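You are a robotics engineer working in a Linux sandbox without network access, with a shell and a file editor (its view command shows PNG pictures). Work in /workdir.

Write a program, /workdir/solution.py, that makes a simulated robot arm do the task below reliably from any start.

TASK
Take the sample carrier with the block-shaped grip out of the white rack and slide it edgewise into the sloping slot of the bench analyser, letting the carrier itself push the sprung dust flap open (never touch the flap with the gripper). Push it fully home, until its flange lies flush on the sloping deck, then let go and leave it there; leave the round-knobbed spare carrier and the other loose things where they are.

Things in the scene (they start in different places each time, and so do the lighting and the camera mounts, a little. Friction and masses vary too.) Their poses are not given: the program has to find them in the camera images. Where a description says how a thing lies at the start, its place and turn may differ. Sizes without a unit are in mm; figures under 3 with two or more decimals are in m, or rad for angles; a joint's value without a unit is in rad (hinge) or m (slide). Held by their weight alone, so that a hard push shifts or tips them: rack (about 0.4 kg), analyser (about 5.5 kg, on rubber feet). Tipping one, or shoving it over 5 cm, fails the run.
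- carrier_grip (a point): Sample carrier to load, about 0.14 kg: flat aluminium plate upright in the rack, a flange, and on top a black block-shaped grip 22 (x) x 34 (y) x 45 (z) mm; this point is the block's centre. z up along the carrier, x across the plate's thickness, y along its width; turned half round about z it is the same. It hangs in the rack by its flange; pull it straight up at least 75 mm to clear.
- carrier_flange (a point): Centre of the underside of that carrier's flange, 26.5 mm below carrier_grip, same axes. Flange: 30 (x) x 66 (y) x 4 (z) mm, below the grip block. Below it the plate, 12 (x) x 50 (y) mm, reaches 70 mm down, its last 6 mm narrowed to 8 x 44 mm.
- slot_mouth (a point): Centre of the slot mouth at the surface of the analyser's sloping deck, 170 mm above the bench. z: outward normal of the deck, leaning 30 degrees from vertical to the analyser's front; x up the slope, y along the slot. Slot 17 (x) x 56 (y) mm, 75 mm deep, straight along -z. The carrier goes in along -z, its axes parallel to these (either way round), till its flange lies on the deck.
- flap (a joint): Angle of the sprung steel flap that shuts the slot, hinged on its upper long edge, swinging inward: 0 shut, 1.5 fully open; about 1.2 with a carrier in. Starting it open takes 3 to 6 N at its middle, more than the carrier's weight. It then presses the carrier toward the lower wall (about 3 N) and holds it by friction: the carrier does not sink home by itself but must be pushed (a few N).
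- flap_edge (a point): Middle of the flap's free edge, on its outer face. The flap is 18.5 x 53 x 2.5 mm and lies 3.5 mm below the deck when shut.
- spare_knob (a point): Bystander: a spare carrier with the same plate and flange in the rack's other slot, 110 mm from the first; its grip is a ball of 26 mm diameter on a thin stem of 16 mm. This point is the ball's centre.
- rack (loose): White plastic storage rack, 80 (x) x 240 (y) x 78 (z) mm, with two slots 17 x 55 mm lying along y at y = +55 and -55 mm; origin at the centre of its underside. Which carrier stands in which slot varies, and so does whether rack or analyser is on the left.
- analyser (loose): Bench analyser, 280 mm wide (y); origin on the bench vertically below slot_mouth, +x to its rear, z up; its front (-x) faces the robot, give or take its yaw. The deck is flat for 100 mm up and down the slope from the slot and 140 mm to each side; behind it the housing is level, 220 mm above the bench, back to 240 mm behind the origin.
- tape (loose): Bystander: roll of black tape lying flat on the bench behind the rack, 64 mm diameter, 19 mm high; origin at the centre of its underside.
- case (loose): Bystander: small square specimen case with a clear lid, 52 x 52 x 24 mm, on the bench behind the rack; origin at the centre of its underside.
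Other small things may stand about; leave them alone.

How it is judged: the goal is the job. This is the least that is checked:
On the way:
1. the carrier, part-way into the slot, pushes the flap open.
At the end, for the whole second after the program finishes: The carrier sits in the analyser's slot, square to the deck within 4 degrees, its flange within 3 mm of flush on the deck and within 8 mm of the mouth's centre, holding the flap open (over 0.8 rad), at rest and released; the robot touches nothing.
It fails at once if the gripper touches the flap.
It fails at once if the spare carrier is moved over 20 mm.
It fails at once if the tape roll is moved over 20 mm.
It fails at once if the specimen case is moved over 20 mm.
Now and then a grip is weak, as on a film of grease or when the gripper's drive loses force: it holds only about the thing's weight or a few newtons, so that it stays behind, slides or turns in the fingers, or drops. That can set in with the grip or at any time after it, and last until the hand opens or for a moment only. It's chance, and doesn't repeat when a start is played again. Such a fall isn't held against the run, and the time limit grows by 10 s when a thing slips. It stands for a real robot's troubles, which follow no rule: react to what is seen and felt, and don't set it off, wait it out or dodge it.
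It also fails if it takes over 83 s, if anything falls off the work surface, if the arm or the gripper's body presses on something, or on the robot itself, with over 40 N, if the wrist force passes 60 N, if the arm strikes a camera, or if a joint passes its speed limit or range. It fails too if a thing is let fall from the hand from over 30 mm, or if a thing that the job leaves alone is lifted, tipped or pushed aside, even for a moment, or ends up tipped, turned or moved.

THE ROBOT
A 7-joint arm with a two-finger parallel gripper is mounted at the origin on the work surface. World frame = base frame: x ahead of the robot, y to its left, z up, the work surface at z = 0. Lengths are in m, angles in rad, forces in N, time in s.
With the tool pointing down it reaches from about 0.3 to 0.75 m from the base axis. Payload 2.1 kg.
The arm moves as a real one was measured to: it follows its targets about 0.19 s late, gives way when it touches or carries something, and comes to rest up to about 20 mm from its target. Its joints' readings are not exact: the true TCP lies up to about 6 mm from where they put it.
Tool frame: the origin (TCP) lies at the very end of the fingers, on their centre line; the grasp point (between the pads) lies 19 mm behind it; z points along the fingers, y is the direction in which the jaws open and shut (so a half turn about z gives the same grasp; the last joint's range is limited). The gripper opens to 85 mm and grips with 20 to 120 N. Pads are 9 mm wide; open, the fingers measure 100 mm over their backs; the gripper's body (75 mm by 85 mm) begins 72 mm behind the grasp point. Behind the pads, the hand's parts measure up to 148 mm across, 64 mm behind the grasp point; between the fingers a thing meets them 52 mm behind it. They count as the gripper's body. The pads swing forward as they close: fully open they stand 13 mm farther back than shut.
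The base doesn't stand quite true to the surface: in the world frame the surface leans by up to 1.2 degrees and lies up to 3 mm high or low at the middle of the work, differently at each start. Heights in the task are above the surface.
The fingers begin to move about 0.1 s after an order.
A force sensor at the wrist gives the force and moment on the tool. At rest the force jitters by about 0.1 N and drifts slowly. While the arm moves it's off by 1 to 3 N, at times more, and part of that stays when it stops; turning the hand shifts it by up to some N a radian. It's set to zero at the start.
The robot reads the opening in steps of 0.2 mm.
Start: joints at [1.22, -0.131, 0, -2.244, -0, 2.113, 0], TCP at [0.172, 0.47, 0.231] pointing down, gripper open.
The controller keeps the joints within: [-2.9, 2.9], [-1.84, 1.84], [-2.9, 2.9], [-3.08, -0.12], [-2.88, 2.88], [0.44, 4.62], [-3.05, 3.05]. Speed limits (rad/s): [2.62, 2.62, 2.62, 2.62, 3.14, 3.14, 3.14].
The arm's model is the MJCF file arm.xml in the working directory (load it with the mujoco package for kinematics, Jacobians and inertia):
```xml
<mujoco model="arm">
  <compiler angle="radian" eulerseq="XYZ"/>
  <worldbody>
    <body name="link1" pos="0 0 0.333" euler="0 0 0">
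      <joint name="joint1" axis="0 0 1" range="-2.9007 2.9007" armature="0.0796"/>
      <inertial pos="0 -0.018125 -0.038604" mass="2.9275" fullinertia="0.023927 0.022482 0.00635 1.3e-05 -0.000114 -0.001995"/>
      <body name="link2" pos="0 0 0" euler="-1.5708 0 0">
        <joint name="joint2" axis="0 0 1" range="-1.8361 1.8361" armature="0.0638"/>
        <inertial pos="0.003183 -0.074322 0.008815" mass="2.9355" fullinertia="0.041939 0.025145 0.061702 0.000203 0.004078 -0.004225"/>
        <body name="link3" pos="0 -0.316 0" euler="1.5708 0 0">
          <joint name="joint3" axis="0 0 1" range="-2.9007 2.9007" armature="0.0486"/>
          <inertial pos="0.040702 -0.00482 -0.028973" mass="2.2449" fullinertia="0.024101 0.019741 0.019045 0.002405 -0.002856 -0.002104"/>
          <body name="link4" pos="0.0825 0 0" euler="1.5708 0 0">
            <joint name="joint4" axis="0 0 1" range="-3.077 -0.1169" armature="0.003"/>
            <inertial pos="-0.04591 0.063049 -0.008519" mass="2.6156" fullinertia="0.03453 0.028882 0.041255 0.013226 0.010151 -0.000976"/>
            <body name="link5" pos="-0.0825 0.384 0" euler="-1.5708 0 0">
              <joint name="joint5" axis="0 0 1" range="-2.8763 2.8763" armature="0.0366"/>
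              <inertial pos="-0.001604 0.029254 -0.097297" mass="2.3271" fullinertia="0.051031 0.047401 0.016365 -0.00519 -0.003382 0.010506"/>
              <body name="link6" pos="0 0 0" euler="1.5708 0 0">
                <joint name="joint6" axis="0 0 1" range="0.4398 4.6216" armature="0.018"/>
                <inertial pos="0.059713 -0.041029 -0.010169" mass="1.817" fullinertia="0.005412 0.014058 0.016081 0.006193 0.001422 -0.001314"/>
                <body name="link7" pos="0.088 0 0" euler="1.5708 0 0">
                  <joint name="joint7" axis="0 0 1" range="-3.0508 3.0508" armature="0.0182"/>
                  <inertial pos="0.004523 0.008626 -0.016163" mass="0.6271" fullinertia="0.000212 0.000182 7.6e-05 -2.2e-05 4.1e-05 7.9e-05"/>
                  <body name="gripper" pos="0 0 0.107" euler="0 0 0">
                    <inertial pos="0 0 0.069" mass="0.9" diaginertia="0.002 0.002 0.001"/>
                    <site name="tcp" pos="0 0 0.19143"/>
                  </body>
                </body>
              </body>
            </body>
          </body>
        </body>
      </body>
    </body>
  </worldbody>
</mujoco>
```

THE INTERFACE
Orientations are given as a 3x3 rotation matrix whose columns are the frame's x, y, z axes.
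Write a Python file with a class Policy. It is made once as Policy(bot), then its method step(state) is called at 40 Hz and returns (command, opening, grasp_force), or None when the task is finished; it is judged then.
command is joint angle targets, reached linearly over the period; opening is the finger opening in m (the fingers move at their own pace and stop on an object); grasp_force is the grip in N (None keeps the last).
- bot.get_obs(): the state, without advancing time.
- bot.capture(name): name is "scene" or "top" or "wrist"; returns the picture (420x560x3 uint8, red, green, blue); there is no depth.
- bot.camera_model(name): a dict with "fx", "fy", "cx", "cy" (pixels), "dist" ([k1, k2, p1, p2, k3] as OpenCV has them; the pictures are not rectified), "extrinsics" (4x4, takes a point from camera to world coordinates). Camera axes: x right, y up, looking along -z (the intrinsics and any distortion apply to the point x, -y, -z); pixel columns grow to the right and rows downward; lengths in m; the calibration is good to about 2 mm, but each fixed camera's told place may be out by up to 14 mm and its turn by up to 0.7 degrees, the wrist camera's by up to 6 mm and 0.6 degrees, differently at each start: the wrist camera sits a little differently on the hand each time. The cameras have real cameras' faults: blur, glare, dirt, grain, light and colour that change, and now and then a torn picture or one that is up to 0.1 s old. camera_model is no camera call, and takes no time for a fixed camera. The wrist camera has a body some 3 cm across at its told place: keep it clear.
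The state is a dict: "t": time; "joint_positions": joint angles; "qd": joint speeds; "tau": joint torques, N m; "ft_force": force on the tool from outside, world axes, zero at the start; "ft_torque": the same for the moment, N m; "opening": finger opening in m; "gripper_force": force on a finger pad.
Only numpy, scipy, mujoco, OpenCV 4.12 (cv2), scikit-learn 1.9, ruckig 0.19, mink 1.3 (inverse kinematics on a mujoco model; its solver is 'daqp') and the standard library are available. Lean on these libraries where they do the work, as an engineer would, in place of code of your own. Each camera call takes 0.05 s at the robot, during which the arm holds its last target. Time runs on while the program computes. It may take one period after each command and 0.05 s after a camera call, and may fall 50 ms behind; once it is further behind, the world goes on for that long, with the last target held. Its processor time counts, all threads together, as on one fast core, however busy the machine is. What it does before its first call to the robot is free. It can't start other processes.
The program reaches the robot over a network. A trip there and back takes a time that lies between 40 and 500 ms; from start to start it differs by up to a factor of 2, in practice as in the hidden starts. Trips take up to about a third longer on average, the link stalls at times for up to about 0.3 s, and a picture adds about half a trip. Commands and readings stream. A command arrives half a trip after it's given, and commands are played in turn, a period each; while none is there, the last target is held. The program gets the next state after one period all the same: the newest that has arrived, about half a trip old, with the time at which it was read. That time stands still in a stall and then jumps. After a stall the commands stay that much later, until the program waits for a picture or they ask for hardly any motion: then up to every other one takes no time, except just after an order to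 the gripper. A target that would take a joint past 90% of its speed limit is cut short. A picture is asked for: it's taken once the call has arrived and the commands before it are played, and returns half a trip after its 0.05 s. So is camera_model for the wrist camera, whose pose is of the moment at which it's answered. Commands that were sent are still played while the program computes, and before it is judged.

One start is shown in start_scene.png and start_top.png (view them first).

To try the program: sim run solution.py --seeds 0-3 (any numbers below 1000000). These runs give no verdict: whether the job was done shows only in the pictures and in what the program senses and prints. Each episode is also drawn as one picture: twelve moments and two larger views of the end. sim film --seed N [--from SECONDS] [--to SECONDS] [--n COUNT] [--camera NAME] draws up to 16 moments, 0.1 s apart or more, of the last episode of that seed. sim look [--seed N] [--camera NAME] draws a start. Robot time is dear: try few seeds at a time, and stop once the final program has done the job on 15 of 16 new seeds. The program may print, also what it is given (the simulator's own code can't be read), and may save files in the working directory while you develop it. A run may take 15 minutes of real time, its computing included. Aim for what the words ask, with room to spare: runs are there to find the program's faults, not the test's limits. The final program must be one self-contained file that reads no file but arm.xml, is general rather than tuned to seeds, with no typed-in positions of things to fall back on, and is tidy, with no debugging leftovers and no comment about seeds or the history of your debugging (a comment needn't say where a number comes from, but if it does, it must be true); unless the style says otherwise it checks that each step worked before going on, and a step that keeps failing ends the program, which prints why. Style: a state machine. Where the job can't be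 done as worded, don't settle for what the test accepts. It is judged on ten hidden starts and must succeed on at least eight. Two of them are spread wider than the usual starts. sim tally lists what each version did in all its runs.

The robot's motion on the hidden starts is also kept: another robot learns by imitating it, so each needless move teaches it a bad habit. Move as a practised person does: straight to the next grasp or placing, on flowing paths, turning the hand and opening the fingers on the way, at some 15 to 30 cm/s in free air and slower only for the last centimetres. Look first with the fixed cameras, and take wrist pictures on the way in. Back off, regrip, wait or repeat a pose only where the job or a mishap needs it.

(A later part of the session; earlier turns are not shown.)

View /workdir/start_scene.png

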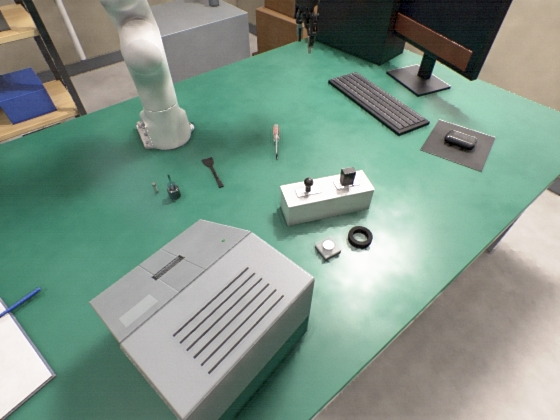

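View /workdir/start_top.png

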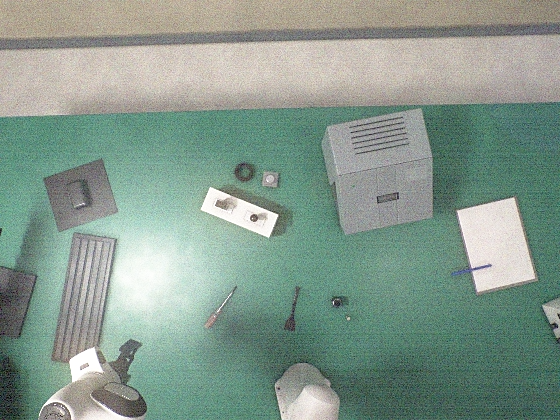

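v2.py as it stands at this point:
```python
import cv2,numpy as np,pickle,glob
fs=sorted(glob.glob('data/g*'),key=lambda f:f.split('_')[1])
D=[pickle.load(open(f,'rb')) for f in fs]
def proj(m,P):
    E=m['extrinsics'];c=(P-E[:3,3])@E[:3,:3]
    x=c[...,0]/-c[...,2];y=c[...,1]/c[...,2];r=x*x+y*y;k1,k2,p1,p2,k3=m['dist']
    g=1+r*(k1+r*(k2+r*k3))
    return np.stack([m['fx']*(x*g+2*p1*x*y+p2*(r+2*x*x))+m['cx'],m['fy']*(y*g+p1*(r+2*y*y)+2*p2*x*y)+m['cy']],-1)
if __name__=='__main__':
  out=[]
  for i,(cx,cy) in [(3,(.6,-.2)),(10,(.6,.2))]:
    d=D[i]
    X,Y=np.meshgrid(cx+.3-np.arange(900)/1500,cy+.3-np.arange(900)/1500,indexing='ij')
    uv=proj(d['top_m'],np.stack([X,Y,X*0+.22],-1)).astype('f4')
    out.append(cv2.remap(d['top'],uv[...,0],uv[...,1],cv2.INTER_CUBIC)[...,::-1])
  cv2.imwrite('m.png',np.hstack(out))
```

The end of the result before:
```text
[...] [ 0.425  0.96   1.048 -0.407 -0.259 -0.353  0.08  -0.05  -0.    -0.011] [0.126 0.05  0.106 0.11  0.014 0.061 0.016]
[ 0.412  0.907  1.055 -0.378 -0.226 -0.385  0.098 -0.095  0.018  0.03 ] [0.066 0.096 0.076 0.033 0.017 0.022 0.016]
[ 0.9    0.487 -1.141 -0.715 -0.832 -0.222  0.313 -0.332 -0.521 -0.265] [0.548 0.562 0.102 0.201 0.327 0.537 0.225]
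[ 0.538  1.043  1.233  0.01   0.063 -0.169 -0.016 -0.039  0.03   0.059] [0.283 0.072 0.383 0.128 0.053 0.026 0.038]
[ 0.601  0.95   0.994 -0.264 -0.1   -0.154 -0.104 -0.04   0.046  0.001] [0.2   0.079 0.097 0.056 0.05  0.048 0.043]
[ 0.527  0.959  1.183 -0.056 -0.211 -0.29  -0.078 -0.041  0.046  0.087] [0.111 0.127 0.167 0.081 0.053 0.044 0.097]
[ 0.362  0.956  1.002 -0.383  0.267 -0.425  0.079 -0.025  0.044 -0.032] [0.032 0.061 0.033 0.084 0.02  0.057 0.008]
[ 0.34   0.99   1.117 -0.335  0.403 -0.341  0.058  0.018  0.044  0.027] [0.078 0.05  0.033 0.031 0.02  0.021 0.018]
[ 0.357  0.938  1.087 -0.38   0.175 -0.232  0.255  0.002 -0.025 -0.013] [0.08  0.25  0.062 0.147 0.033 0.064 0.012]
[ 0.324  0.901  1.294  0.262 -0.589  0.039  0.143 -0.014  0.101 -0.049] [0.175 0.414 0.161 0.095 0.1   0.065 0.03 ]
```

```bash
cd /workdir; mkdir -p parts; cat > parts/a_head.py <<'E'
"""Load the block-gripped sample carrier into the sloping slot of the bench analyser.

The top camera finds rack and analyser roughly. The wrist camera, calibrated on the
fingertips, then measures the carrier in the rack, the carrier in the hand and the slot
by fitting their edges. The arm is soft and sticky, so its targets are computed from a
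model of its stiffness and friction. Policy is the state machine that does the job.

Poses are 4x4 matrices; lengths are in m.
"""
import cv2
import mink
import mujoco
import numpy as np
from scipy.interpolate import CubicSpline
from scipy.spatial.transform import Rotation

cv2.setNumThreads(1)

DT = 0.025
MM = 0.001
UP = np.array([0.0, 0.0, 1.0])


# ---------------------------------------------------------------------------- geometry

def pose(xyz=(0, 0, 0), rotvec=(0, 0, 0)):
    T = np.eye(4)
    T[:3, :3] = Rotation.from_rotvec(rotvec).as_matrix()
    T[:3, 3] = xyz
    return T


def shift(x=0.0, y=0.0, z=0.0):
    return pose((x, y, z))


def apply(T, points):
    return np.asarray(points) @ T[:3, :3].T + T[:3, 3]


def offset(A, B):
    """Shift and rotation vector of B in A's frame, as one 6-vector."""
    T = inv(A) @ B
    return np.r_[T[:3, 3], Rotation.from_matrix(T[:3, :3]).as_rotvec()]


def unit(v):
    return v / (np.linalg.norm(v, axis=-1, keepdims=True) + 1e-12)


def smoothstep(u):
    u = np.clip(u, 0.0, 1.0)
    return u * u * (3 - 2 * u)


inv = np.linalg.inv
FLIP = pose(rotvec=(np.pi, 0, 0))

# The carrier's frame is carrier_flange, the slot's is slot_mouth.
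RACK_TOP = 78 * MM
RACK_SLOT_Y = 55 * MM
PLATE_LENGTH = 70 * MM
GRIP_WIDTH = 34 * MM
HOUSING_TOP = 220 * MM
VENTS_X = 185 * MM
SLOT_IN_ANALYSER = pose((0, 0, 170 * MM), (0, -np.pi / 6, 0))
# The jaws close across the grip's width, so the wrist camera faces the plate.
TOOL_IN_CARRIER = shift(z=8.5 * MM) @ FLIP

E
cat > parts/b_vision.py <<'E'

# ------------------------------------------------------------------------------ vision

class Edges:
    """Straight edges of a thing, cut into short pieces for matching with a picture.

    Each line is (start, end, group, side) in mm. If `side` is a direction, the picture is
    brighter on that side of the edge; if it is None, any change of colour counts.
    """

    def __init__(self, lines, piece):
        mid, half, group, side = [], [], [], []
        for a, b, name, bright in lines:
            a, b = np.array(a, float), np.array(b, float)
            n = max(1, round(np.linalg.norm(b - a) / piece))
            mid += [a + (b - a) * (i + 0.5) / n for i in range(n)]
            half += [(b - a) / (2 * n)] * n
            group += [name] * n
            side += [bright or (0, 0, 0)] * n
        self.mid, self.half = np.array(mid) * MM, np.array(half) * MM
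        self.group, self.side = np.array(group), np.array(side) * MM


def mirrored(lines):
    """The lines together with their mirror images in y."""
    def other(p):
        return p and (p[0], -p[1], p[2])
    return lines + [(other(a), other(b), name, other(side)) for a, b, name, side in lines]


PADS = Edges(mirrored([
    ((-4.0, 42.7, -13), (4.0, 42.7, -13), "pad", None),
    ((4.5, 42.7, -14), (4.5, 42.7, -38), "pad", None),
    ((-4.5, 43.0, -13), (-4.5, 48.5, -13), "tip", None),
]), piece=3)

RACK = Edges(mirrored([
    ((-40, 0, 0), (-40, 118, 0), "rack", None),
    ((40, 0, 0), (40, 118, 0), "rack", None),
    ((-38, 120, 0), (38, 120, 0), "rack", None),
]), piece=10)

# Seen from the front, the grip block is darker than the rack and the flange around it.
STANDING_CARRIER = Edges(mirrored([
    ((11, 0, 49), (11, 16, 49), "block", (1, 0, 0)),
    ((-10, 17, 49), (10, 17, 49), "block", (0, 1, 0)),
    ((-11, 17, 8), (-11, 17, 47), "flank", (0, 1, 0)),
    ((-15, 0, 4), (-15, 32, 4), "flange", None),
    ((-14, 33, 4), (14, 33, 4), "flange", None),
]), piece=5)

DECK = Edges(mirrored([
    ((-100, 0, 0), (-100, 138, 0), "outline", None),
    ((-98, 140, 0), (70, 140, 0), "outline", None),
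    ((-11.5, 0, 0), (-11.5, 30, 0), "bezel", (-1, 0, 0)),
    ((11.5, 0, 0), (11.5, 30, 0), "bezel", (1, 0, 0)),
    ((-9, 31, 0), (9, 31, 0), "bezel", (0, 1, 0)),
]), piece=6)


class Picture:
    """An undistorted picture with its camera's pose (z along the line of sight, y down)."""

    def __init__(self, image, model, camera_pose):
        self.K = np.array([[model["fx"], 0, model["cx"]], [0, model["fy"], model["cy"]], [0, 0, 1]])
        self.pose = camera_pose
        self.image = cv2.undistort(image, self.K, np.asarray(model["dist"], float)).astype(np.float32)
        soft = np.log(cv2.GaussianBlur(self.image, (0, 0), 0.7) + 30)
        self.gradient = [cv2.Sobel(soft, -1, 1 - i, i, scale=1 / 8) for i in (0, 1)]

    def project(self, points):
        p = apply(inv(self.pose), points) @ self.K.T
        return p[..., :2] / p[..., 2:]

    def plan_view(self, channel, plane, size, pixel):
        """Resample a channel onto the plane's x (rows) and y (columns), from its origin."""
        to_camera = (inv(self.pose) @ plane)[:3]
        H = self.K @ np.c_[to_camera[:, 1] * pixel, to_camera[:, 0] * pixel, to_camera[:, 3]]
        return cv2.warpPerspective(channel, H, (size[1], size[0]), borderMode=cv2.BORDER_REPLICATE,
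                                   flags=cv2.INTER_LINEAR | cv2.WARP_INVERSE_MAP)

    def _pieces(self, edges, T, hidden):
        """Index, centre, half length, normal and polarity of the pieces in sight."""
        centre = self.project(apply(T, edges.mid))
        half = self.project(apply(T, edges.mid + edges.half)) - centre
        normal = unit(half)[:, ::-1] * (1, -1)
        polarity = np.sign(((self.project(apply(T, edges.mid + edges.side)) - centre) * normal).sum(1))
        height, width = self.image.shape[:2]
        seen = (centre > 6).all(1) & (centre < (width - 6, height - 6)).all(1)
        for outline in hidden:
            seen &= [cv2.pointPolygonTest(outline, (float(u), float(v)), True) < -3 for u, v in centre]
        index = np.flatnonzero(seen)
        return index, centre[index], half[index], normal[index], polarity[index]

    def outline(self, points):
        return cv2.convexHull(self.project(points).astype(np.float32))

    @staticmethod
    def _strength(slope, polarity):
        return np.where(polarity == 0, np.sqrt((slope * slope).mean(-1)),
                        np.maximum(polarity * slope.mean(-1), 0))

    def search(self, edges, T, reach, hidden=(), weights=None):
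        """Move T across the line of sight, by up to `reach` pixels, to where its edges match."""
        index, centre, _, normal, polarity = self._pieces(edges, T, hidden)
        padded = [cv2.copyMakeBorder(g, *[reach] * 4, cv2.BORDER_CONSTANT) for g in self.gradient]
        size = 2 * reach + 1
        score = np.zeros((size, size), np.float32)
        for i, (u, v), n, sign in zip(index, np.rint(centre).astype(int), normal.tolist(), polarity):
            slope = sum(g[v:v + size, u:u + size] * c for g, c in zip(padded, n))
            slope = cv2.transform(slope * float(sign) if sign else np.abs(slope), np.full((1, 3), 1 / 3))
            strength = cv2.dilate(np.maximum(slope, 0), np.ones((3, 3), np.uint8))
            score += (weights or {}).get(edges.group[i], 1) * strength / (strength + 0.04)
        best = np.array(cv2.minMaxLoc(cv2.GaussianBlur(score, (0, 0), 1))[3]) - reach
        depth = apply(inv(self.pose) @ T, edges.mid.mean(0))[2]
        return pose(self.pose[:3, :2] @ best * depth / self.K[0, 0]) @ T

    def fit(self, edges, T, sigma, hidden=(), reaches=(6, 4, 3, 2, 2), prior=None):
        """Refine the pose T on the picture's edges.

        `sigma` says how far the pose may be from `prior` (by default T), in mm and degrees
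        along its own axes. Returns the pose and the share of each group's pieces that match.
        """
        prior = T if prior is None else prior
        stiffness = 1 / (np.array(sigma) * np.r_[[MM] * 3, [np.pi / 180] * 3])
        nudges = [pose(d[:3], d[3:]) for d in 1e-5 * np.eye(6)]
        for reach in reaches:
            index, centre, half, normal, polarity = self._pieces(edges, T, hidden)
            if len(index) < 4:
                return T, dict.fromkeys(edges.group.tolist(), 0.0)
            across = np.arange(-reach - 1, reach + 1.01, 0.25)
            along = np.linspace(-0.8, 0.8, 5)
            grid = (centre[:, None, None] + across[:, None, None] * normal[:, None, None]
                    + along[:, None] * half[:, None, None])
            flat = grid.reshape(len(index), -1, 2).astype(np.float32)
            slope = sum(cv2.remap(g, flat, None, cv2.INTER_CUBIC) * normal[:, i, None, None]
                        for i, g in enumerate(self.gradient))
            strength = self._strength(slope.reshape(*grid.shape[:3], 3).mean(2), polarity[:, None])
            inner = strength[:, 1:-1]
            peaks = inner * (inner > strength[:, :-2]) * (inner >= strength[:, 2:])
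            best = (np.sqrt(peaks) * np.exp(-0.5 * (across[1:-1] / reach) ** 2)).argmax(1)
            miss, contrast = across[1:-1][best], peaks[np.arange(len(index)), best]

            J = np.stack([((self.project(apply(T @ d, edges.mid[index])) - centre) * normal).sum(1)
                          for d in nudges], 1) / 1e-5
            pull = offset(T, prior) * stiffness
            step = np.zeros(6)
            for scale in (reach, 0.5 * reach, 0.3 * reach, 0.3 * reach):
                weight = contrast / (contrast + 0.02) / np.sqrt(1 + ((miss - J @ step) / scale) ** 2)
                step = np.linalg.lstsq(np.r_[J * weight[:, None], np.diag(stiffness)],
                                       np.r_[miss * weight, pull], rcond=None)[0]
            T = T @ pose(step[:3], step[3:])
        match = (np.abs(miss - J @ step) < 1.2) & (contrast > 0.012)
        groups = edges.group[index]
        return T, {name: match[groups == name].sum() / max((groups == name).sum(), 1)
                   for name in set(edges.group.tolist())}


class Pattern:
    """A flat pattern of light and dark to be found in a plan view at any of some turns."""

    PIXEL = 2.5 * MM
    CORNER = (0.15, -0.65)
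    SIZE = (384, 520)

    def __init__(self, shade, radius, yaws, height):
        self.half = round(radius / self.PIXEL)
        self.yaws, self.height = np.radians(yaws), height
        n = 2 * self.half + 1
        axis = (np.arange(3 * n) - (3 * n - 1) / 2) * self.PIXEL / 3 / MM
        x, y = np.meshgrid(axis, axis, indexing="ij")
        self.templates = [cv2.resize(shade(c * x + s * y, c * y - s * x).astype(np.float32), (n, n),
                                     interpolation=cv2.INTER_AREA)
                          for c, s in zip(np.cos(self.yaws), np.sin(self.yaws))]

    def plan_view(self, picture, channel):
        return picture.plan_view(channel, shift(*self.CORNER, self.height), self.SIZE, self.PIXEL)

    def find(self, plan):
        """Best pose and its correlation."""
        hits = [cv2.minMaxLoc(cv2.matchTemplate(plan, t, cv2.TM_CCOEFF_NORMED)) for t in self.templates]
        best = int(np.argmax([hit[1] for hit in hits]))
        xy = self.CORNER + (np.array(hits[best][3][::-1]) + self.half) * self.PIXEL
        return pose((*xy, self.height), UP * self.yaws[best]), hits[best][1]


VENT_PATTERN = Pattern(lambda x, y: -1.0 * ((abs(y) < 80) & (abs(x) < 48) & (abs(x % 16 - 8) < 2.2)),
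                       95 * MM, np.arange(-60, 61, 2.5), HOUSING_TOP)
RACK_PATTERN = Pattern(lambda x, y: 1.0 * ((abs(x) < 40) & (abs(y) < 120)) - (np.hypot(x, abs(y) - 55) < 16),
                       135 * MM, np.arange(-90, 90, 4), RACK_TOP)

E
cat parts/a_head.py parts/b_vision.py > sol0.py
cat > dv.py <<'E'
import cv2,numpy as np
from sol0 import apply
def draw(pic,items,box=None,k=3,gamma=.8):
    x0,y0,x1,y1=box or (0,0,560,420)
    im=(255*(np.clip(pic.image,0,255)[y0:y1,x0:x1,::-1]/255)**gamma).astype('u1');im=cv2.resize(im,None,fx=k,fy=k,interpolation=cv2.INTER_CUBIC)
    for (E,T),c in zip(items,[(0,0,255),(255,0,0),(0,200,255),(255,0,255)]):
        for p in pic.project(apply(T,E.mid)):
            cv2.circle(im,tuple((((p-[x0,y0]+.5)*k-.5)*16).astype(int).tolist()),20,c,-1,cv2.LINE_AA,4)
    return im
def sheet(ims,n,fn='m.png'):
    ims=list(ims)+[ims[0]*0]*(-len(ims)%n)
    cv2.imwrite(fn,np.vstack([np.hstack(ims[i:i+n]) for i in range(0,len(ims),n)]))
E
cat > t1.py <<'E'
from sol0 import *
from dv import *
from v2 import D
import time
np.set_printoptions(precision=2,suppress=True,linewidth=160)
X=np.eye(4);X[:3]=np.array([0.0007,-0.9724,-0.2335,-0.0652,-1.,-0.0006,-0.0003,0.0237,0.0002,0.2335,-0.9724,-0.1695]).reshape(3,4)
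out=[];O=[]
for d in D:
    t=time.time();p=Picture(d['wrist'],d['wrist_m'],X@FLIP)
    T=p.search(PADS,np.eye(4),22);T,s=p.fit(PADS,T,[4,4,4,.3,.3,.3],prior=np.eye(4),reaches=(4,3,2,2))
    o=offset(np.eye(4),T)*np.r_[[1e3]*3,[57.3]*3];O.append(o);print(o,s,time.time()-t)
    out.append(np.hstack([draw(p,[(PADS,T)],(u,245,u+80,335),4) for u in(185,410)]))
print(np.mean(O,0));sheet(out,3)
E
python t1.py
```

View /workdir/m.png

```text
[ 2.23  3.24 -0.48 -0.07  0.03 -0.09] {'pad': np.float64(1.0), 'tip': np.float64(1.0)} 0.03544163703918457
[ 4.1  -1.71  1.03 -0.03  0.01 -0.09] {'pad': np.float64(1.0), 'tip': np.float64(0.5)} 0.017327308654785156
[ 1.52 -1.28 -3.2  -0.01  0.02 -0.  ] {'pad': np.float64(0.9545454545454546), 'tip': np.float64(0.0)} 0.013087272644042969
[-0.77 -0.94 -2.52 -0.11  0.03 -0.18] {'pad': np.float64(1.0), 'tip': np.float64(0.25)} 0.013711929321289062
[-4.25 -2.18  2.61  0.    0.02 -0.01] {'pad': np.float64(1.0), 'tip': np.float64(0.75)} 0.013097524642944336
[-3.57  0.79  1.38 -0.03  0.03 -0.03] {'pad': np.float64(0.9545454545454546), 'tip': np.float64(0.25)} 0.012566804885864258
[-0.43  0.7  -1.7  -0.08  0.03 -0.13] {'pad': np.float64(1.0), 'tip': np.float64(0.25)} 0.013440370559692383
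[ 0.18 -2.66 -3.17 -0.06  0.02 -0.09] {'pad': np.float64(0.9545454545454546), 'tip': np.float64(0.0)} 0.011758089065551758
[ 1.76  1.29 -0.87  0.06  0.01  0.05] {'pad': np.float64(1.0), 'tip': np.float64(0.75)} 0.012671947479248047
[-0.09 -3.02 -1.52 -0.03  0.02 -0.1 ] {'pad': np.float64(0.9545454545454546), 'tip': np.float64(1.0)} 0.013214349746704102
[ 3.08  3.01  2.67 -0.07  0.02 -0.1 ] {'pad': np.float64(0.8636363636363636), 'tip': np.float64(1.0)} 0.012672185897827148
[ 2.77 -0.97 -1.77  0.01  0.   -0.04] {'pad': np.float64(0.9090909090909091), 'tip': np.float64(0.75)} 0.012400150299072266
[ 0.54 -0.31 -0.63 -0.03  0.02 -0.07]
```

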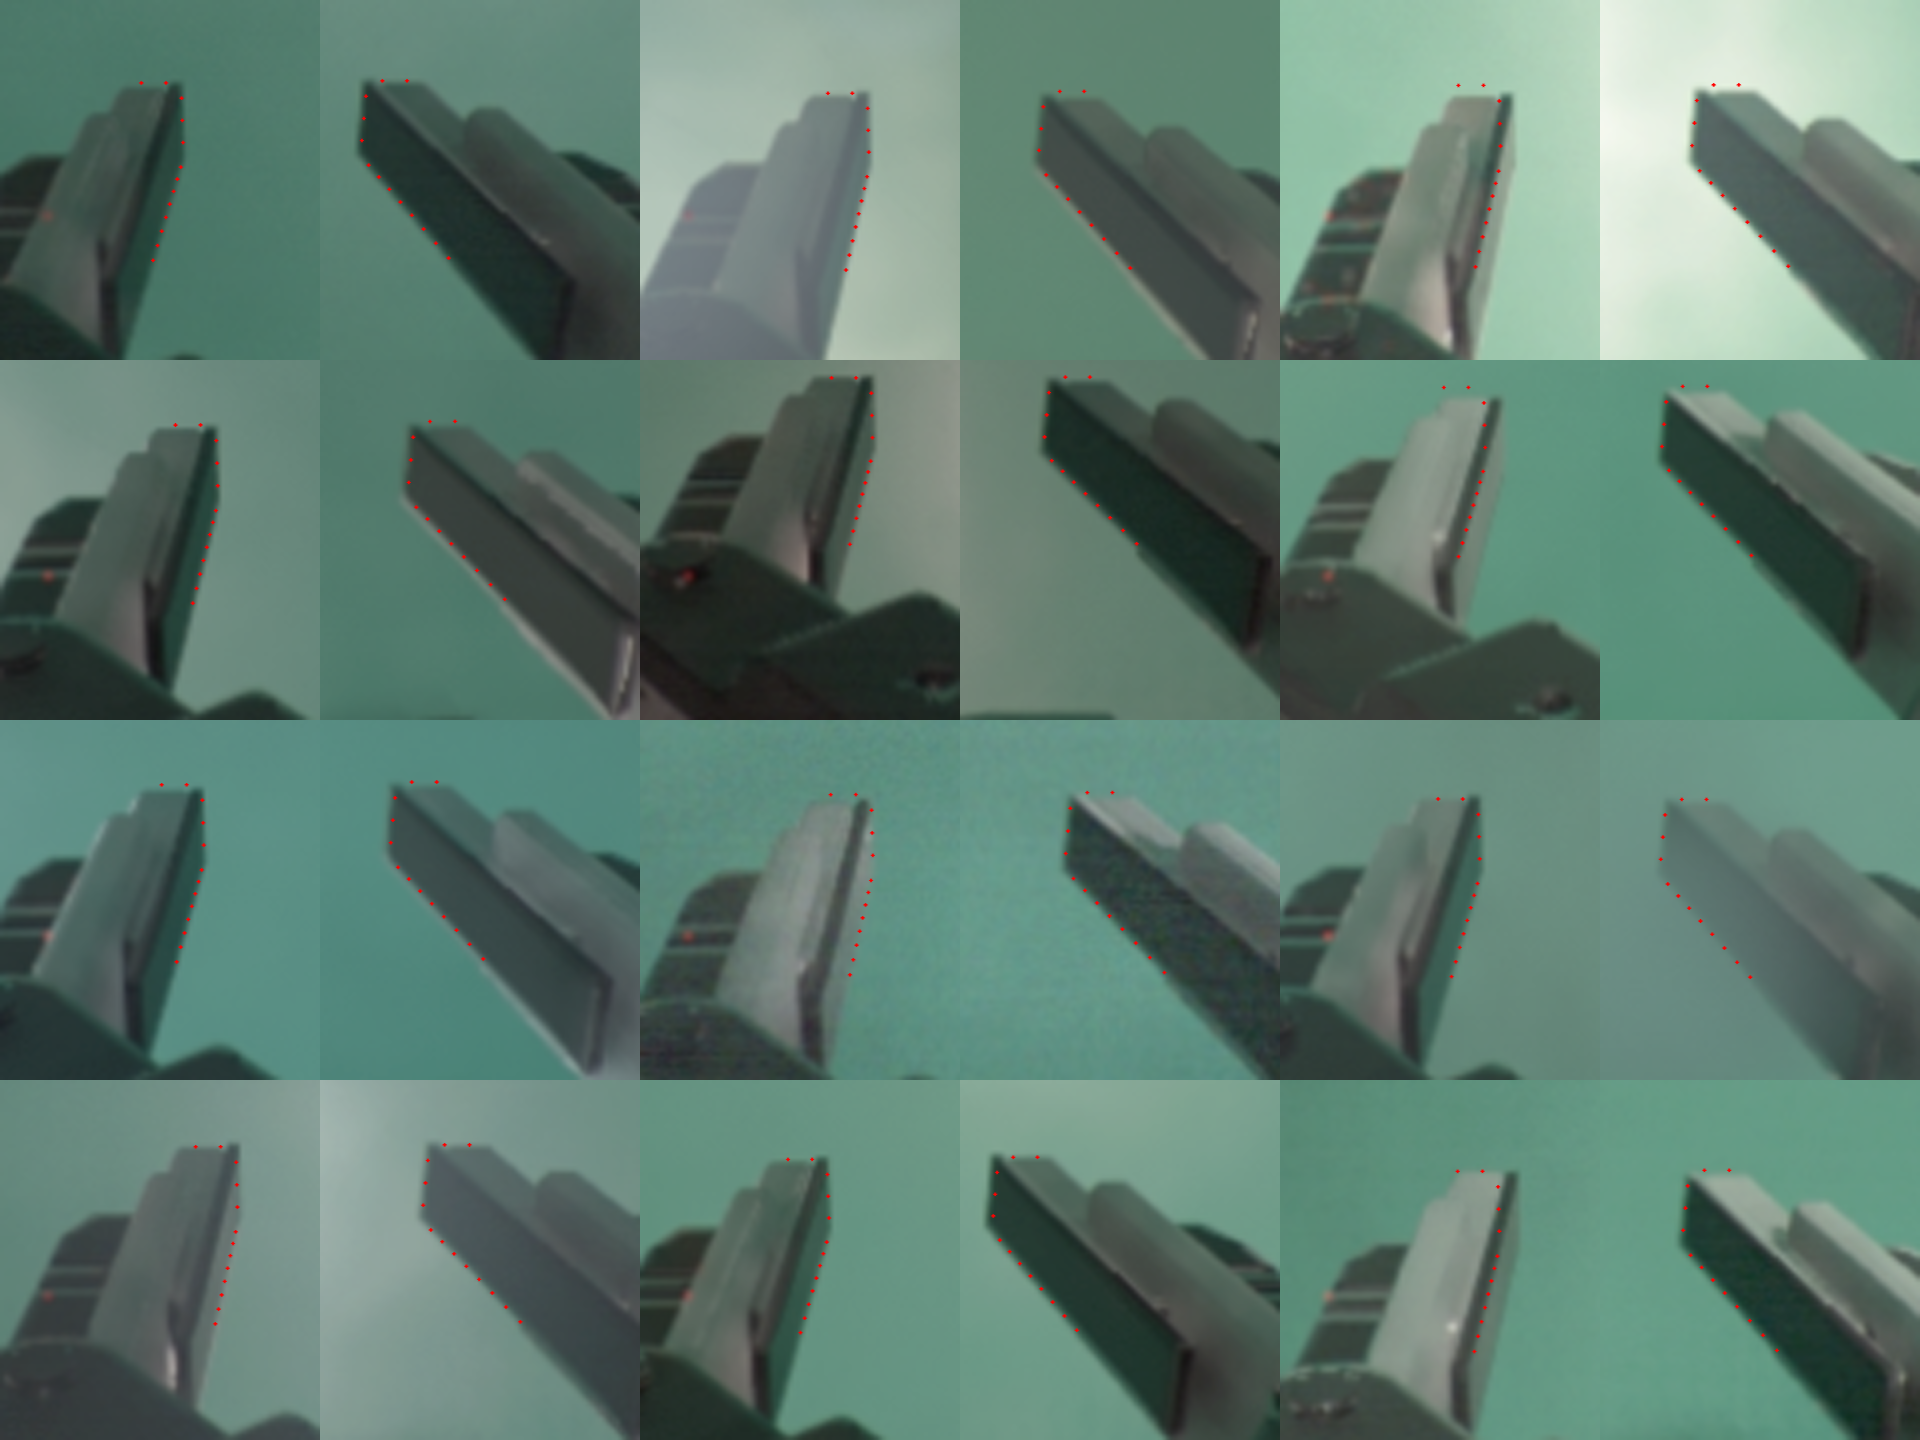

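```bash
cd /workdir; cat > t2.py <<'E'
exec(open('t1.py').read().split('out=[]')[0])
acc=[]
for i,d in enumerate(D):
    if i in(2,3,5,11):continue
    p=Picture(d['wrist'],d['wrist_m'],X@FLIP)
    T=p.search(PADS,np.eye(4),22);T,s=p.fit(PADS,T,[4,4,4,.3,.3,.3],prior=np.eye(4),reaches=(4,3,2,2))
    r=[]
    for sy in(1,-1):
        Z,Y=np.meshgrid(-5-np.arange(840)/14,35+np.arange(560)/14,indexing='ij')
        uv=p.project(apply(T,np.stack([Z*0-4.5,sy*Y,Z],-1)*MM)).astype('f4')
        r.append(cv2.remap(p.image,uv,None,cv2.INTER_CUBIC))
    acc.append(np.hstack(r))
im=(255*(np.clip(np.mean(acc,0),0,255)/255)**.7).astype('u1')[...,::-1].copy()
for k in range(0,60,5):
    im[k*14,::4]=0;cv2.putText(im,str(-5-k),(0,k*14+12),0,.4,(0,0,255))
for k in range(0,80,5):
    im[::4,k*14]=0;cv2.putText(im,str(35+k%40),(k*14+2,30),0,.4,(0,0,255))
cv2.imwrite('m.png',im)
E
python t2.py
```

View /workdir/m.png

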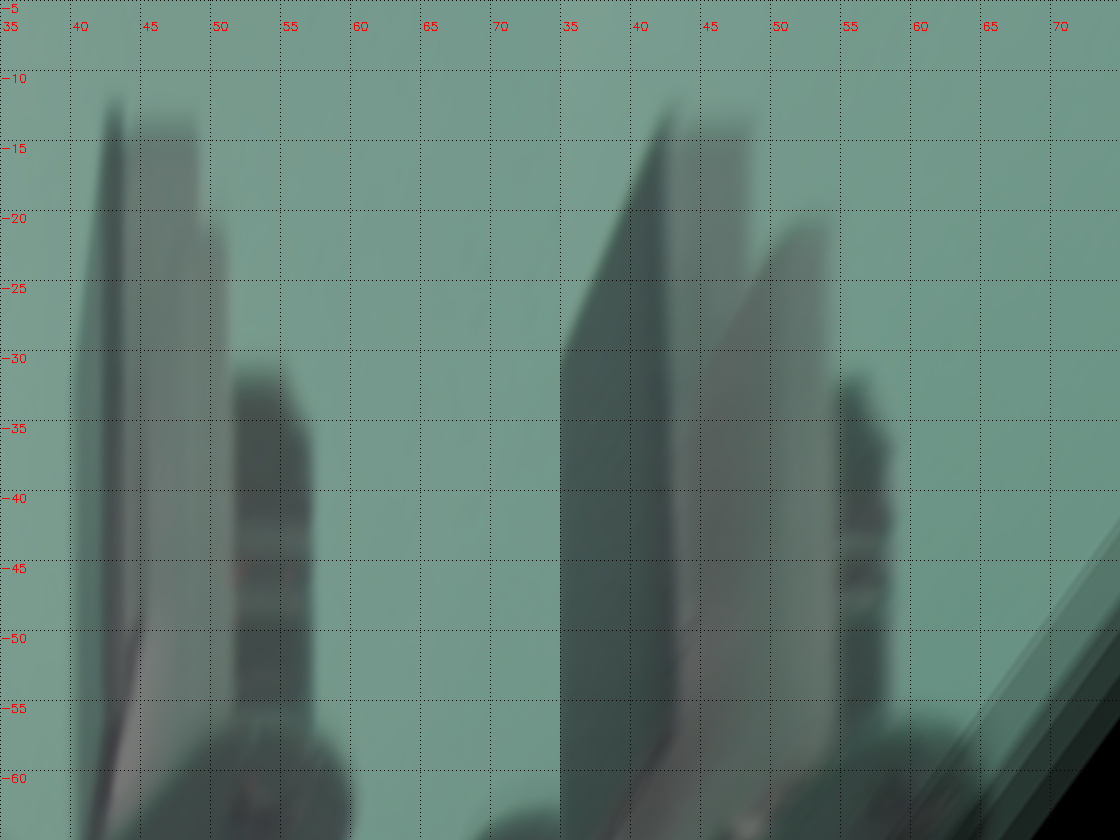

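```bash
cd /workdir; python - <<'E'
s=open('parts/b_vision.py').read()
a=s.index('PADS = ');b=s.index('RACK = ')
s=s[:a]+'''# Outline of the fully open fingers in the tool frame.
FINGERS = Edges(mirrored([
    ((-4.0, 42.7, -13), (4.0, 42.7, -13), "finger", None),
    ((4.5, 42.7, -14), (4.5, 42.7, -36), "finger", None),
    ((-4.5, 43.0, -13.7), (-4.5, 48.5, -13.7), "finger", None),
    ((-4.5, 48.9, -14), (-4.5, 48.9, -19), "finger", None),
    ((-8.1, 49.7, -31), (-8.1, 49.7, -39), "finger", None),
    ((-6.0, 56.5, -40), (-6.0, 56.5, -55), "finger", (0, 1, 0)),
]), piece=2.5)

'''+s[b:]
open('parts/b_vision.py','w').write(s)
E
cat parts/a_head.py parts/b_vision.py > sol0.py; sed -i 's/PADS/FINGERS/g' t1.py; python t1.py; cp m.png m2.png
cat > t3.py <<'E'
from sol0 import *
from dv import *
import pickle,glob,time
np.set_printoptions(precision=2,suppress=True,linewidth=160)
D=[pickle.load(open(f,'rb')) for f in sorted(glob.glob('data/s_*'))]
out=[];o2=[]
U=np.r_[[1e3]*3,[57.3]*3]
for d in D:
    a,r=d['a'],d['r'];R0=pose((r[1],r[2],.078),UP*r[3]);S0=pose((a[1],a[2],0),UP*a[3])@shift(-VENTS_X)@SLOT_IN_ANALYSER
    for i,(im,st,m) in enumerate(d['pics'][:5]):
        p=Picture(im,m,m['extrinsics']@FLIP);t=time.time()
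        if i<3:
            T=p.search(RACK,R0,50);T,s=p.fit(RACK,T,[20,20,15,1,1,4]);print('rack',offset(R0,T)*U,s,time.time()-t)
            C=[p.fit(STANDING_CARRIER,T@shift(y=y),[2,2,.5,.2,.2,2],reaches=(4,3,2,2)) for y in(.055,-.055)]
            for c,s in C:print('   ',offset(T,c)*U,{k:round(float(v),2) for k,v in s.items()})
            if i==1:out.append(draw(p,[(RACK,T)]+[(STANDING_CARRIER,c) for c,s in C],(50,130,420,290),3))
        else:
            T=p.search(DECK,S0,50,weights={'bezel':3});T,s=p.fit(DECK,T,[20,20,15,1.5,1.5,3]);print('deck',offset(S0,T)*U,s,time.time()-t)
            if i==4:
                v=p.plan_view(p.image,T@shift(-.02,-.04),(480,800),.0001)[...,::-1].astype('u1').copy()
                for k in range(0,80,5): v[::4,k*10]=(0,0,255);v[min(k*10,479),::4]=(0,0,255)
                o2.append(v)
cv2.imwrite('m.png',np.hstack([np.vstack(out),np.vstack(o2)]))
E
python t3.py
```

View /workdir/m2.png

View /workdir/m.png

```text
[ 2.26  3.27 -0.31 -0.14  0.04 -0.14] {'finger': np.float64(1.0)} 0.03138303756713867
[ 4.27 -1.71  1.21  0.09 -0.04  0.05] {'finger': np.float64(1.0)} 0.018987417221069336
[ 3.04 -2.39 -1.05 -0.32  0.06 -0.23] {'finger': np.float64(0.98)} 0.015820741653442383
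[-0.5  -0.9  -2.13 -0.16 -0.07 -0.15] {'finger': np.float64(1.0)} 0.017259597778320312
[-4.23 -2.17  2.65 -0.06  0.01  0.04] {'finger': np.float64(0.98)} 0.017391204833984375
[-3.42  0.81  1.24  0.01 -0.05  0.01] {'finger': np.float64(0.62)} 0.015431404113769531
[-0.15  0.72 -1.5  -0.11 -0.01 -0.15] {'finger': np.float64(1.0)} 0.015867948532104492
[ 0.18 -2.7  -3.15 -0.02 -0.06 -0.08] {'finger': np.float64(0.88)} 0.01606273651123047
[ 1.64  1.25 -0.75  0.1   0.04  0.11] {'finger': np.float64(1.0)} 0.01599431037902832
[-0.1  -3.11 -1.04 -0.13 -0.   -0.08] {'finger': np.float64(1.0)} 0.016851186752319336
[ 3.16  3.06  3.4  -0.2  -0.04 -0.15] {'finger': np.float64(1.0)} 0.014594554901123047
[ 4.4  -2.63  2.13  0.04 -0.09  0.05] {'finger': np.float64(0.86)} 0.016341209411621094
[ 0.88 -0.54  0.06 -0.07 -0.02 -0.06]
rack [  4.69 -11.99  -3.58   0.09  -0.04  -1.9 ] {'rack': np.float64(1.0)} 0.026074647903442383
    [-0.76 54.67 -0.05 -0.01 -0.02 -0.06] {'block': 0.29, 'flange': 0.88, 'flank': 0.0}
    [ -0.39 -54.47   0.03   0.02   0.03   0.39] {'block': 0.86, 'flange': 1.0, 'flank': 0.5}
rack [  3.99 -11.27  -4.06   0.28  -0.12  -1.7 ] {'rack': np.float64(1.0)} 0.02130722999572754
    [-0.71 54.67 -0.03 -0.   -0.    0.11] {'block': 0.0, 'flange': 0.96, 'flank': 0.0}
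    [ -0.4  -54.06   0.06   0.03   0.05   0.39] {'block': 0.93, 'flange': 0.88, 'flank': 0.44}
rack [  3.63 -10.83  -4.22   0.33  -0.18  -1.64] {'rack': np.float64(0.984375)} 0.016471147537231445
    [-0.76 54.68 -0.04 -0.   -0.    0.08] {'block': 0.0, 'flange': 0.96, 'flank': 0.0}
    [ -0.37 -54.     0.08   0.03   0.05   0.51] {'block': 0.79, 'flange': 0.75, 'flank': 0.44}
deck [ 5.13 -3.71  5.74 -0.35 -0.27  0.18] {'outline': np.float64(0.9117647058823529), 'bezel': np.float64(0.8846153846153846)} 0.0322268009185791
deck [ 4.46 -3.66  5.67 -0.08 -0.29  0.27] {'outline': np.float64(0.9215686274509803), 'bezel': np.float64(0.8846153846153846)} 0.03234052658081055
rack [-3.04 -5.21  8.99  0.35 -0.82 -0.11] {'rack': np.float64(1.0)} 0.020074129104614258
    [-0.34 55.73 -0.03 -0.   -0.   -0.2 ] {'block': 0.93, 'flange': 0.42, 'flank': 0.19}
    [ -1.64 -55.5   -0.01  -0.    -0.02   0.17] {'block': 0.29, 'flange': 0.0, 'flank': 0.0}
rack [-2.29 -2.85  6.52 -0.05 -0.69  0.02] {'rack': np.float64(1.0)} 0.01997232437133789
    [-0.33 55.35 -0.07 -0.01  0.01 -0.52] {'block': 1.0, 'flange': 0.54, 'flank': 0.19}
    [ -0.97 -53.99  -0.06   0.01  -0.01  -0.04] {'block': 0.21, 'flange': 0.71, 'flank': 0.19}
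rack [-2.   -1.8   5.8  -0.25 -0.66  0.02] {'rack': np.float64(0.96875)} 0.015798091888427734
    [-0.32 55.41 -0.07 -0.01  0.02 -0.58] {'block': 1.0, 'flange': 0.71, 'flank': 0.5}
    [ -0.48 -54.29  -0.03  -0.02   0.    -1.07] {'block': 0.07, 'flange': 0.96, 'flank': 0.12}
deck [ 7.83 -7.69  8.2   2.38 -0.64  0.34] {'outline': np.float64(0.9705882352941176), 'bezel': np.float64(1.0)} 0.028667211532592773
deck [ 7.22 -7.69  8.13  2.48 -0.72  0.39] {'outline': np.float64(0.9117647058823529), 'bezel': np.float64(0.8461538461538461)} 0.026098251342773438
rack [ 16.29 -27.92   5.59  -0.15  -0.02  -0.96] {'rack': np.float64(0.984375)} 0.017384052276611328
    [-0.05 54.61  0.03  0.01 -0.01 -1.4 ] {'block': 0.14, 'flange': 0.83, 'flank': 0.0}
    [ -0.16 -53.83   0.05  -0.01   0.04   0.21] {'block': 1.0, 'flange': 0.75, 'flank': 0.5}
rack [ 15.09 -26.35   4.67  -0.37  -0.02  -0.87] {'rack': np.float64(0.984375)} 0.017253398895263672
    [ 0.21 54.68  0.04 -0.01  0.   -2.05] {'block': 0.07, 'flange': 0.88, 'flank': 0.0}
    [ -0.24 -53.89   0.09   0.02   0.05   0.64] {'block': 1.0, 'flange': 0.62, 'flank': 0.5}
rack [ 14.56 -25.84   4.46  -0.35  -0.13  -0.8 ] {'rack': np.float64(0.96875)} 0.016423940658569336
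    [-1.05 54.71  0.01 -0.02 -0.01 -0.22] {'block': 0.29, 'flange': 0.92, 'flank': 0.0}
    [ -0.06 -53.78   0.11   0.01   0.04   1.25] {'block': 1.0, 'flange': 0.54, 'flank': 0.5}
deck [ 12.05 -36.17  -0.7    1.56   0.43   0.13] {'outline': np.float64(0.9607843137254902), 'bezel': np.float64(1.0)} 0.02824115753173828
deck [ 12.03 -33.56  -1.16  -0.24   0.47   0.27] {'outline': np.float64(0.8921568627450981), 'bezel': np.float64(0.7692307692307693)} 0.026433229446411133
```

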